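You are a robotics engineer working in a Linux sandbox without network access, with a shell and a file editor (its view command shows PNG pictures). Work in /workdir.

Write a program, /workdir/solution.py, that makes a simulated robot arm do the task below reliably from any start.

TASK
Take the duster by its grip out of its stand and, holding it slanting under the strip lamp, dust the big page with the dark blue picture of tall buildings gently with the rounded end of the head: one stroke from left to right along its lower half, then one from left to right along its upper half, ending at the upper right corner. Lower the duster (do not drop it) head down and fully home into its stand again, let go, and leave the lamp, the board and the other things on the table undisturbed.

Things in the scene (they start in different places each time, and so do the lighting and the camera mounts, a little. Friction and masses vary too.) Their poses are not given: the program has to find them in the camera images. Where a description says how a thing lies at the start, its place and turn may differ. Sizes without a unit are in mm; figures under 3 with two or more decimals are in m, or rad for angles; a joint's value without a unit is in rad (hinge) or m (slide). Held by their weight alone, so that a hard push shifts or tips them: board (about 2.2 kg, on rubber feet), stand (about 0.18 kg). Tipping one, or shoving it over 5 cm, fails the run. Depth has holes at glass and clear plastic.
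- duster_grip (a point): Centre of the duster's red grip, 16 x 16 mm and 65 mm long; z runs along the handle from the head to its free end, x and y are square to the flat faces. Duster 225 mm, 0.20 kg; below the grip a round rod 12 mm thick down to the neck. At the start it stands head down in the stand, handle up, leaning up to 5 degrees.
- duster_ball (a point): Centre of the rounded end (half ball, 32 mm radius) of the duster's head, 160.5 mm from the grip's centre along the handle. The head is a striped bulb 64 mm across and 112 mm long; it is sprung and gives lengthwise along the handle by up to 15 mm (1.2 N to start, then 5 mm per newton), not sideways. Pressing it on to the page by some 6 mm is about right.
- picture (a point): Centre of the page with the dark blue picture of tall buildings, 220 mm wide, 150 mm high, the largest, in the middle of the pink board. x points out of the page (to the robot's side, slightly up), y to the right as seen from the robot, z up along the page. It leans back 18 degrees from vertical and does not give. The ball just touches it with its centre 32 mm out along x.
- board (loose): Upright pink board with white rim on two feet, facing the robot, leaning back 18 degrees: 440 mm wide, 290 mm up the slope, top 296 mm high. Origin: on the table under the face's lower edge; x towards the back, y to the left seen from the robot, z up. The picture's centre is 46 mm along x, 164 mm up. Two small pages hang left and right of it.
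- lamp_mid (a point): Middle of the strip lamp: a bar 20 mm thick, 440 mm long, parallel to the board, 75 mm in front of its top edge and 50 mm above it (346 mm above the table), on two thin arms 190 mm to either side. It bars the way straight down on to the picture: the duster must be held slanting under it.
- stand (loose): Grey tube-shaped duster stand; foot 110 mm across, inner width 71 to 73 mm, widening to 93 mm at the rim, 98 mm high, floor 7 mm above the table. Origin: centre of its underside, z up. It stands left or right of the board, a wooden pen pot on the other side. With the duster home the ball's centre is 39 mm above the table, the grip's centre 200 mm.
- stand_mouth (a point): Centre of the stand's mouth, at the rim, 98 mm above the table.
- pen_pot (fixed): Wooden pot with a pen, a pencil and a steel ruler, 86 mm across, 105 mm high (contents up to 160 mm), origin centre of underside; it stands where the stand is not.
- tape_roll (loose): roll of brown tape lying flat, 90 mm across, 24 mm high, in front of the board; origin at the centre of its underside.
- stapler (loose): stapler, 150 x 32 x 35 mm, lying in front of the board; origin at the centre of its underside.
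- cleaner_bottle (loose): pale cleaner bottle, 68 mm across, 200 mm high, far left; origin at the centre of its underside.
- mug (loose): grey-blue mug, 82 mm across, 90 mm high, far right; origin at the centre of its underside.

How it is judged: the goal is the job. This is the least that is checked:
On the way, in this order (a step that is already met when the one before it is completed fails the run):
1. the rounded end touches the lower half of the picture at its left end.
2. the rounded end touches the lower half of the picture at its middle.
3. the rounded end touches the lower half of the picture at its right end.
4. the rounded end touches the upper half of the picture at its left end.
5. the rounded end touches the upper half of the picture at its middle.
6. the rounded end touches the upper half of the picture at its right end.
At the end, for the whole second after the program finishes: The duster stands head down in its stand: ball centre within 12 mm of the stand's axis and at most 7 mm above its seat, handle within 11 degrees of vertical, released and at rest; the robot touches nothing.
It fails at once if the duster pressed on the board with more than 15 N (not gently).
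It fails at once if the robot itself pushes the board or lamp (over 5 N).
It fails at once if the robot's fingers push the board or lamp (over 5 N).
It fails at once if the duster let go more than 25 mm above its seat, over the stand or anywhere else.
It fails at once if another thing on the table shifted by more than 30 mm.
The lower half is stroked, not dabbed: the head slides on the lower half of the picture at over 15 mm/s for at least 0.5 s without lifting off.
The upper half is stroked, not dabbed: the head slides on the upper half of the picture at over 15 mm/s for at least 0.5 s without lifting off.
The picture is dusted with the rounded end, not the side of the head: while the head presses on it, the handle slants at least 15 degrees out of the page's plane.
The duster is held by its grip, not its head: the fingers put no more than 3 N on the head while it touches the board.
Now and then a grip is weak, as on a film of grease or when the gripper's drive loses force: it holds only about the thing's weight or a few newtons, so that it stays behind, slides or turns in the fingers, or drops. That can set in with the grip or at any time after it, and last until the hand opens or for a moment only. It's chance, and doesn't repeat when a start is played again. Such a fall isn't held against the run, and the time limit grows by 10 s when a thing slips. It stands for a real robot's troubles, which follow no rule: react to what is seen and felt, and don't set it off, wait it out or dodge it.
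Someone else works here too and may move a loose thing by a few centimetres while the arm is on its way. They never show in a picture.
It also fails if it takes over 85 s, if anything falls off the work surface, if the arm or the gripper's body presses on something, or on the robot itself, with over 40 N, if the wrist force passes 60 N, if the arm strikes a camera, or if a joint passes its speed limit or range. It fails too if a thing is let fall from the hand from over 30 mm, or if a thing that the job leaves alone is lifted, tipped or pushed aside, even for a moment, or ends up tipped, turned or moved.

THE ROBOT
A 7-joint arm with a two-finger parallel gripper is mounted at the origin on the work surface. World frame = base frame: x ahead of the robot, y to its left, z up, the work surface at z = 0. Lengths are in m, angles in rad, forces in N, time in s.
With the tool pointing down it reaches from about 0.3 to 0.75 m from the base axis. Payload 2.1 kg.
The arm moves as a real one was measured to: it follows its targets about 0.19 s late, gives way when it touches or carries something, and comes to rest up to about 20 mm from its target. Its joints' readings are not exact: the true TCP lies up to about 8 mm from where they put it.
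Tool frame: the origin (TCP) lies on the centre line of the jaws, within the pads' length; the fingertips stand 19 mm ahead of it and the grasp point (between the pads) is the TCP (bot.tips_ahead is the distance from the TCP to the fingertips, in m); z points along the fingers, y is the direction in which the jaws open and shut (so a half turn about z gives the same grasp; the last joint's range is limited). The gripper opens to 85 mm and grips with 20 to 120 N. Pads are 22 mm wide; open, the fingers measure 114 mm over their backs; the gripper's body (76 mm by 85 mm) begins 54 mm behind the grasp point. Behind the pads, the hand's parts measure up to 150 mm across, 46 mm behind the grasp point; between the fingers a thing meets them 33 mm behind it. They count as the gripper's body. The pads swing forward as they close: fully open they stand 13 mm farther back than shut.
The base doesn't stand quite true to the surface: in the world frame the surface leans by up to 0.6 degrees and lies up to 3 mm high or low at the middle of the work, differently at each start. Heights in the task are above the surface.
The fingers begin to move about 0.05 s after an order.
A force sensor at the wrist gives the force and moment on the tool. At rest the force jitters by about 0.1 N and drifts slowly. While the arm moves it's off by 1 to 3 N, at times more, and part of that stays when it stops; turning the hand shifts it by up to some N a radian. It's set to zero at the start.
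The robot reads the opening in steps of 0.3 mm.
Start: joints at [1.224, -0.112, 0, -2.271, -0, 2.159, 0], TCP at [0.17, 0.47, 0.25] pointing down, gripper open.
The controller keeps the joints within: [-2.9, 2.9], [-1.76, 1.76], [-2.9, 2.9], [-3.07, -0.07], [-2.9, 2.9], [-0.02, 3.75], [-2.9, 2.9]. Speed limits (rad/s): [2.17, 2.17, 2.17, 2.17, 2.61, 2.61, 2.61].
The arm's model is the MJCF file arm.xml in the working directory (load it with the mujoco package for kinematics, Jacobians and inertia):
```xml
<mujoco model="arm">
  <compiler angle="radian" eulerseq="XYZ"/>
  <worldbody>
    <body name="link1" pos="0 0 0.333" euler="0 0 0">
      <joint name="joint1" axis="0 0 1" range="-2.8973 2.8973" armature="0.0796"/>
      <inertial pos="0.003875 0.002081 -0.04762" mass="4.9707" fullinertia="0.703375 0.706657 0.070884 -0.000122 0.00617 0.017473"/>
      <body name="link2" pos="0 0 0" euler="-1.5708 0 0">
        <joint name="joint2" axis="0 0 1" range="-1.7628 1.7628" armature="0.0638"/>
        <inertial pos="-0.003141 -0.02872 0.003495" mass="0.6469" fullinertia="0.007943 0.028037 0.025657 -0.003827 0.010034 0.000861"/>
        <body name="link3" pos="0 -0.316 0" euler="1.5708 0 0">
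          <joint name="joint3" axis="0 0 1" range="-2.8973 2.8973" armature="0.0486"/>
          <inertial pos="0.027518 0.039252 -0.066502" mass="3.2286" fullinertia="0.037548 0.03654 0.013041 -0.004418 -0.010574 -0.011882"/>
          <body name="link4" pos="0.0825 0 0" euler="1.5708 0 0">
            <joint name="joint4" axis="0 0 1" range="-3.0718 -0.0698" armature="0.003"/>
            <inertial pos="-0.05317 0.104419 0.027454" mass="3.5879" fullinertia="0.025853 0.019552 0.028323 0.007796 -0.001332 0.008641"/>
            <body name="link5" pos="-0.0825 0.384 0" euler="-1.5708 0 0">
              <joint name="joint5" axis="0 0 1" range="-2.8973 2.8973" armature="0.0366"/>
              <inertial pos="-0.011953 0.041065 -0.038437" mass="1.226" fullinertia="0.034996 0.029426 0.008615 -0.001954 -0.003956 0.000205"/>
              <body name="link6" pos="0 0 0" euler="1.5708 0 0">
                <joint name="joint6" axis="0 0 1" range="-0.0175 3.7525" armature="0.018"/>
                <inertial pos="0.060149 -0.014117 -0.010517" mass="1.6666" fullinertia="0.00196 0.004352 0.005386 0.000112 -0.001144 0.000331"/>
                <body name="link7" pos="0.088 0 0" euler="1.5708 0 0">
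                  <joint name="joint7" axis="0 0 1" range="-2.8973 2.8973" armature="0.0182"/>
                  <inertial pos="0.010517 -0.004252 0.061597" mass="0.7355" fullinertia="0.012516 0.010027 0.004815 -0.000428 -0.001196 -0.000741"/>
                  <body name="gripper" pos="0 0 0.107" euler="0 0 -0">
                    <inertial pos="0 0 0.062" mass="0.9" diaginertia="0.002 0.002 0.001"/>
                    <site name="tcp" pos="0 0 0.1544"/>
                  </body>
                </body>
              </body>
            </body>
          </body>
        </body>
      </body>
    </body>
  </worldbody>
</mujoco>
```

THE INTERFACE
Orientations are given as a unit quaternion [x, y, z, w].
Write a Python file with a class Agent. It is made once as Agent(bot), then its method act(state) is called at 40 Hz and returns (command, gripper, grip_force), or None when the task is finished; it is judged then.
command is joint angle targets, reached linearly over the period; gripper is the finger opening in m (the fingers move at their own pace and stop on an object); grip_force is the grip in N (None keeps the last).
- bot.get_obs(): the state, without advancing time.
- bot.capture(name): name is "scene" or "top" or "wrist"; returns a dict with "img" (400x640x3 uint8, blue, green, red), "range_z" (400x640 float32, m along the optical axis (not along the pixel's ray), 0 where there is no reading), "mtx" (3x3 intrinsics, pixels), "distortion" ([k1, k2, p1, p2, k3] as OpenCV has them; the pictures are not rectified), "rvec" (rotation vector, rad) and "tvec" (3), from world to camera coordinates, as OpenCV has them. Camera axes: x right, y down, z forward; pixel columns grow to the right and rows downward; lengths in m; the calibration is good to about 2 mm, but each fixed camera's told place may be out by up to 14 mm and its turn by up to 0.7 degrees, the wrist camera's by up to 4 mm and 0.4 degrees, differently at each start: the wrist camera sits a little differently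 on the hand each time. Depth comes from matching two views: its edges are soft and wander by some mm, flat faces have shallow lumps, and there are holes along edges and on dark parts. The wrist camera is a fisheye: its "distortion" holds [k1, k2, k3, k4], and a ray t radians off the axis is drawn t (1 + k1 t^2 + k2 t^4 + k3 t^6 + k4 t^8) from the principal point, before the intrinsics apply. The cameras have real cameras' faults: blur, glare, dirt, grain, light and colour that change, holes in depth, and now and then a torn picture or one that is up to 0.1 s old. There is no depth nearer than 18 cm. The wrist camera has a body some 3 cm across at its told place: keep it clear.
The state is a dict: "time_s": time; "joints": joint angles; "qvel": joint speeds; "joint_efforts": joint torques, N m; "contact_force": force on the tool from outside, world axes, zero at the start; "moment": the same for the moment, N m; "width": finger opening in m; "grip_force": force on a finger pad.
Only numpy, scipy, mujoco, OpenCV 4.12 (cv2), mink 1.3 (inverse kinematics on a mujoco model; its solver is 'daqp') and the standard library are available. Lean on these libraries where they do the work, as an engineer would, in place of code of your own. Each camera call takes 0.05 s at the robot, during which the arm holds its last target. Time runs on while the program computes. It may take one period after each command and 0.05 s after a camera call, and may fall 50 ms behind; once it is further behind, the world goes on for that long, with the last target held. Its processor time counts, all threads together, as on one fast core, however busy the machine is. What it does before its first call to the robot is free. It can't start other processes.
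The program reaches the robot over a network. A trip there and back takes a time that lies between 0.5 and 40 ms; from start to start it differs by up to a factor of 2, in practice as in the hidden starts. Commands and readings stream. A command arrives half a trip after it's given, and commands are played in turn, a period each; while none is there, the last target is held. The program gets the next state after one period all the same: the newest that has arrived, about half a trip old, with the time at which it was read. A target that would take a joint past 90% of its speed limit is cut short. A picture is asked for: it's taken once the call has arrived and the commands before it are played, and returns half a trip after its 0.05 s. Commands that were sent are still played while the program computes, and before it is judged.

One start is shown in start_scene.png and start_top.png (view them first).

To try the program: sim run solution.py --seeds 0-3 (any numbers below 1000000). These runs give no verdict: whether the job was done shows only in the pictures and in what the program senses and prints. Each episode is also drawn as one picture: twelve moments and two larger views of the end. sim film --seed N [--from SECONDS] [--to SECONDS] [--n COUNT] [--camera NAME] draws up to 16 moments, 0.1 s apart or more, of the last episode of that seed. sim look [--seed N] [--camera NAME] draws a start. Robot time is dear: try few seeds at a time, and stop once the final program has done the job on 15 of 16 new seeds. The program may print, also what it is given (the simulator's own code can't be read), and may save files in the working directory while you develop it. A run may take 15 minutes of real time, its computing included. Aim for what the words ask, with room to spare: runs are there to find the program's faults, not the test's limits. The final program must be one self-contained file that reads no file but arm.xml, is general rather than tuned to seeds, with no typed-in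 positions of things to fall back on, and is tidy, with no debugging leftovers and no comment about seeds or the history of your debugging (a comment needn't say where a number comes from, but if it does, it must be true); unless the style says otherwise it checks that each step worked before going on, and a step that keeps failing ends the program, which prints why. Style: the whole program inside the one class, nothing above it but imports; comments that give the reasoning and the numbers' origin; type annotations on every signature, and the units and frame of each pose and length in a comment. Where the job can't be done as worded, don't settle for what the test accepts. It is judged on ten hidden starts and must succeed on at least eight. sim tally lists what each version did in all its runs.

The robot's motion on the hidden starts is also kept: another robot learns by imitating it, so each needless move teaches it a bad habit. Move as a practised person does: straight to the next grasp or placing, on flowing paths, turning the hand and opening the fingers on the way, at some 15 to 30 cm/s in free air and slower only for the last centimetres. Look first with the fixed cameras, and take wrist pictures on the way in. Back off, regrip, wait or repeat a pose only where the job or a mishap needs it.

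View /workdir/start_scene.png

View /workdir/start_top.png

```bash
cd /workdir; ls -la; sim --help; sim run --help; sim look --help; sim film --help; nproc; python -V
```

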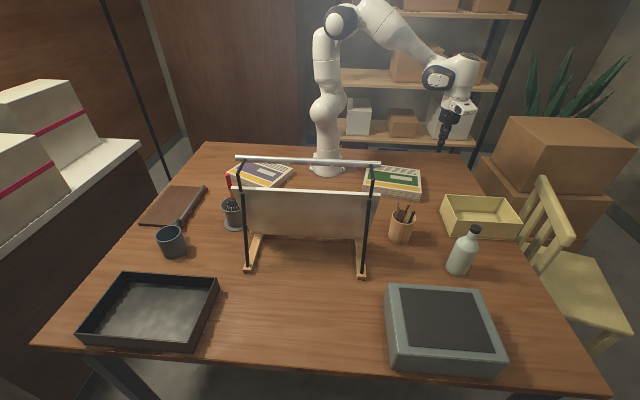

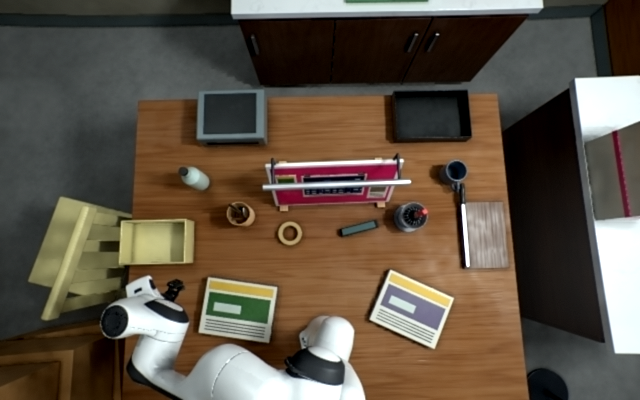

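```text
total 628
drwxr-xr-x  3 agent agent   4096 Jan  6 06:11 .
drwxr-xr-x 23 root  root    4096 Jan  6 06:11 ..
-rw-r--r--  1 agent agent   2535 Jan  1  1970 arm.xml
drwxr-xr-x  2 agent agent   4096 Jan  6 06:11 pics
-rw-r--r--  1 agent agent 322189 Jan  1  1970 start_scene.png
-rw-r--r--  1 agent agent 301772 Jan  1  1970 start_top.png
usage: sim [-h] {run,look,film,tally} ...

positional arguments:
  {run,look,film,tally}

options:
  -h, --help            show this help message and exit
usage: sim run [-h] [--seeds SEEDS] [--film] program

positional arguments:
  program

options:
  -h, --help     show this help message and exit
  --seeds SEEDS
  --film
usage: sim look [-h] [--seed SEED] [--camera CAMERA]

options:
  -h, --help       show this help message and exit
  --seed SEED
  --camera CAMERA
usage: sim film [-h] [--seed SEED] [--from START] [--to STOP] [--n N]
                [--camera CAMERA]

options:
  -h, --help       show this help message and exit
  --seed SEED
  --from START
  --to STOP
  --n N
  --camera CAMERA
4
Python 3.13.15
```

```bash
cd /workdir; for s in 1 2 3; do sim look --seed $s --camera top; done; sim look --seed 1 --camera wrist; sim look --seed 1; ls pics; sim tally
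```

```text
picture: /workdir/pics/look_1.png
picture: /workdir/pics/look_2.png
picture: /workdir/pics/look_3.png
picture: /workdir/pics/look_4.png
picture: /workdir/pics/look_5.png
look_1.png
look_2.png
look_3.png
look_4.png
look_5.png
no runs yet
```

```bash
cd /workdir; cat > cap.py <<'E'
import numpy as np, pickle, time, os
class Agent:
    def __init__(s,bot):
        s.bot=bot
        d={n:bot.capture(n) for n in ('top','scene','wrist')}
        d['obs']=bot.get_obs()
        print(d['obs'], bot.tips_ahead, [a for a in dir(bot) if a[0]!='_'])
        for n in ('top','scene','wrist'): print(n,{k:v for k,v in d[n].items() if k not in('img','range_z')})
        os.makedirs('data',exist_ok=True)
        pickle.dump(d,open('data/c%d.pkl'%len(os.listdir('data')),'wb'))
    def act(s,st): return None
E
sim run cap.py --seeds 0-0; ls data; python -c "
import cv2,numpy as np
ims=[cv2.imread(f'pics/look_{i}.png') for i in (1,2,3,4)]
print([i.shape for i in ims])
cv2.imwrite('m.png',np.vstack([np.hstack(ims[:2]),np.hstack(ims[2:])]))"
```

View /workdir/m.png

```text
seed 0: ran (1.57 s)
  peaks (forces smoothed over 0.04 s; joint_speed as a share of its limit): {'wrist_N': 0.03, 'joint_speed': 0.0}
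  printed:
    {'time_s': 0.25, 'joints': array([ 1.22400191e+00, -1.06204199e-01, -7.07846901e-06, -2.27075348e+00,
           -2.19269018e-06,  2.15924134e+00,  5.21683461e-06]), 'qvel': array([ 0.00194457, -0.00117313,  0.0008816 ,  0.00055395, -0.00175186,
            0.00122106, -0.00029828]), 'joint_efforts': array([-4.49771951e-02, -2.71297769e+01, -1.77005511e-01,  2.28248159e+01,
            5.64803293e-01,  2.57412096e+00, -2.03246767e-02]), 'contact_force': array([-0.06400289, -0.12053098,  0.0420126 ]), 'moment': array([-0.00492433,  0.00655256,  0.00201828]), 'grip_force': 0.0, 'width': 0.085525} 0.019 ['IKError', 'capture', 'get_obs', 'tips_ahead']
    top {'mtx': array([[356.42222222,   0.        , 319.5       ],
           [  0.        , 356.42222222, 199.5       ],
           [  0.        ,   0.        ,   1.        ]]), 'distortion': array([-0.05,  0.06,  0.  ,  0.  ,  0.  ]), 'rvec': array([ 2.11943965, -2.14796744,  0.17279577]), 'tvec': array([0.00219451, 0.53981862, 1.31321708])}
    scene {'mtx': array([[280.59259259,   0.        , 319.5       ],
           [  0.        , 280.59259259, 199.5       ],
           [  0.        ,   0.        ,   1.        ]]), 'distortion': array([ 0.003 , -0.0001,  0.    ,  0.    ,  0.    ]), 'rvec': array([ 1.63111262,  1.75364727, -0.81985236]), 'tvec': array([ 0.01746579, -0.14403224,  1.47098579])}
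    wrist {'mtx': array([[248.5  ,   0.   , 316.248],
           [  0.   , 248.508, 202.588],
           [  0.   ,   0.   ,   1.   ]]), 'distortion': array([-0.02451, -0.00063,  0.00284, -0.00151]), 'rvec': array([-0.52920822, -3.01948191, -0.41943458]), 'tvec': array([ 0.00631778, -0.51422598,  0.2407415 ])}
1 run
c0.pkl
[(400, 640, 3), (400, 640, 3), (400, 640, 3), (400, 640, 3)]
```

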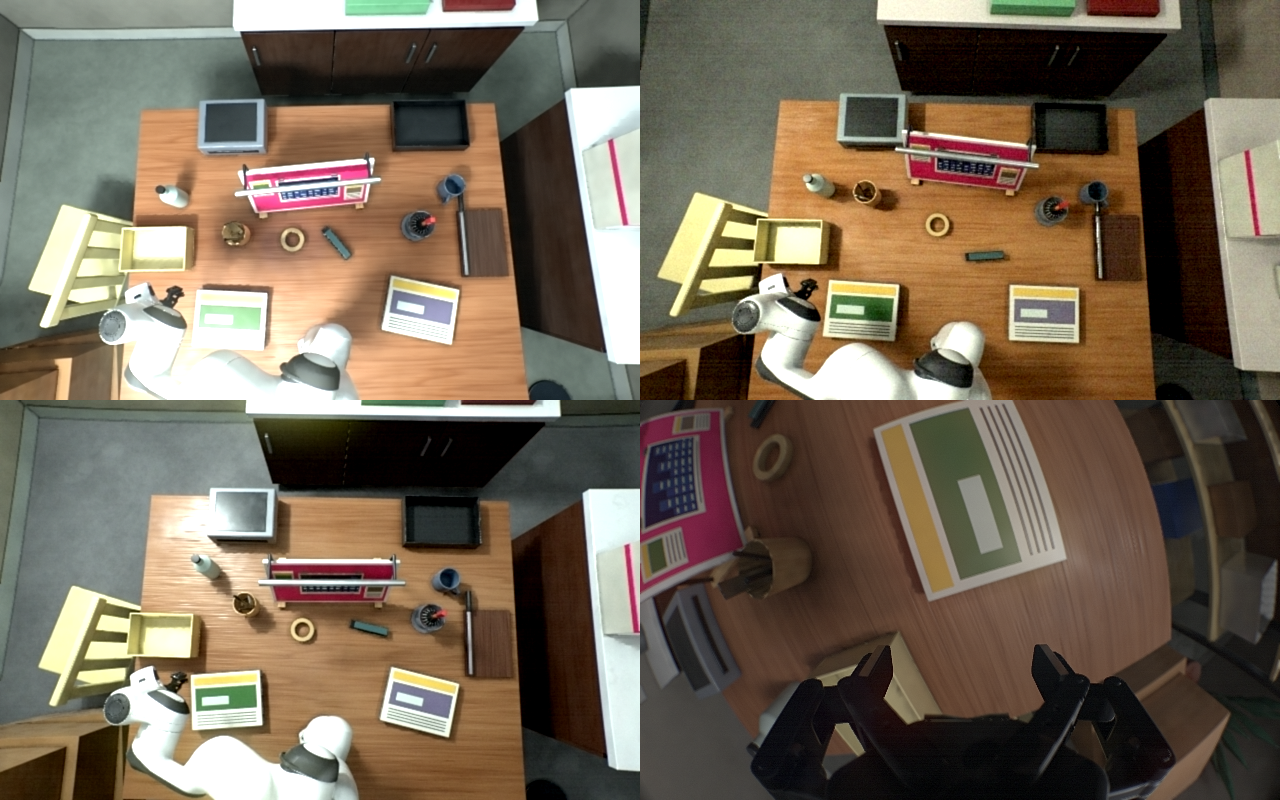

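```bash
cd /workdir; sed -i '/print(/d' cap.py; sed -i "s/len(os.listdir('data'))/int(time.time()*1000%1e8)/" cap.py; for s in 1 2 3 4 5 6 7; do sim run cap.py --seeds $s-$s >/dev/null; mv $(ls -t data/* | head -1) data/c$s.pkl; done; ls data
cat > u.py <<'E'
import numpy as np,cv2,pickle,mujoco
from scipy.spatial.transform import Rotation as Rot
np.set_printoptions(precision=4,suppress=True,linewidth=160)
def load(i): return pickle.load(open(f'data/c{i}.pkl','rb'))
def rays(c,fish):
    uv=np.stack(np.meshgrid(np.arange(640.),np.arange(400.)),-1).reshape(-1,1,2)
    f=cv2.fisheye.undistortPoints if fish else cv2.undistortPoints
    xy=f(uv,c['mtx'],c['distortion']).reshape(400,640,2)
    return np.dstack([xy,np.ones((400,640))])
def cloud(c,fish=False):
    R=cv2.Rodrigues(c['rvec'])[0]
    return (rays(c,fish)*c['range_z'][...,None]-c['tvec'])@R
m=mujoco.MjModel.from_xml_path('arm.xml');d=mujoco.MjData(m)
def fk(q):
    d.qpos[:]=q;mujoco.mj_kinematics(m,d);return d.site_xpos[0].copy(),d.site_xmat[0].reshape(3,3).copy()
E
python -c "
from u import *
rows=[]
for i in range(8):
    D=load(i);c=D['top'];P=cloud(c)
    z=cv2.applyColorMap(np.clip(P[...,2]/.36*255,0,255).astype('u1'),cv2.COLORMAP_TURBO);z[c['range_z']==0]=0
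    a=np.hstack([c['img'][130:260,200:480],z[130:260,200:480]])
    rows.append(cv2.resize(a,None,fx=2.5,fy=2.5,interpolation=cv2.INTER_NEAREST))
    for n in ('top','scene'):
        c=D[n];R=cv2.Rodrigues(c['rvec'])[0];print(n,-R.T@c['tvec'])
    c=D['wrist'];R=cv2.Rodrigues(c['rvec'])[0];p,Rt=fk(D['obs']['joints']);print(Rt.T@(-R.T@c['tvec']-p),(Rt.T@R.T).ravel())
print(p,Rt)
cv2.imwrite('m.png',np.vstack(rows[:4]));cv2.imwrite('m2.png',np.vstack(rows[4:]))
"
```

View /workdir/m.png

View /workdir/m2.png

```text
c0.pkl
c1.pkl
c2.pkl
c3.pkl
c4.pkl
c5.pkl
c6.pkl
c7.pkl
top [ 0.3167 -0.0082  1.384 ]
scene [1.2339 0.0477 0.8125]
[-0.0711  0.0064 -0.1238] [ 0.0002  0.9607  0.2777 -1.      0.0002  0.0001  0.     -0.2777  0.9607]
top [0.3006 0.0139 1.3977]
scene [1.2463 0.0335 0.7574]
[-0.0711  0.0064 -0.1238] [ 0.0002  0.9607  0.2776 -1.      0.0002  0.0001  0.     -0.2776  0.9607]
top [0.305  0.0165 1.4095]
scene [1.2491 0.0593 0.7886]
[-0.0711  0.0064 -0.1238] [ 0.0002  0.9607  0.2777 -1.      0.0002  0.0001  0.     -0.2777  0.9607]
top [0.3056 0.0059 1.4054]
scene [1.2444 0.0489 0.7946]
[-0.0711  0.0064 -0.1238] [ 0.0002  0.9607  0.2777 -1.      0.0002  0.0001  0.     -0.2777  0.9607]
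top [0.3    0.0013 1.4002]
scene [1.2537 0.0752 0.7943]
[-0.0711  0.0064 -0.1238] [ 0.0002  0.9607  0.2777 -1.      0.0002  0.0001  0.     -0.2777  0.9607]
top [0.3034 0.0104 1.3853]
scene [1.244  0.0383 0.7915]
[-0.0711  0.0064 -0.1238] [ 0.0002  0.9607  0.2776 -1.      0.0002  0.0001  0.     -0.2776  0.9607]
top [ 0.3367 -0.0041  1.3977]
scene [1.243  0.0518 0.7983]
[-0.0711  0.0064 -0.1238] [ 0.0002  0.9607  0.2777 -1.      0.0002  0.0001  0.     -0.2777  0.9607]
top [ 0.2774 -0.0118  1.3825]
scene [1.2222 0.0354 0.7707]
[-0.0711  0.0064 -0.1238] [ 0.0002  0.9607  0.2777 -1.      0.0002  0.0001  0.     -0.2777  0.9607]
[0.1698 0.4698 0.2476] [[ 0.3399  0.9405 -0.0018]
 [ 0.9405 -0.3399 -0.005 ]
 [-0.0053 -0.     -1.    ]]
```

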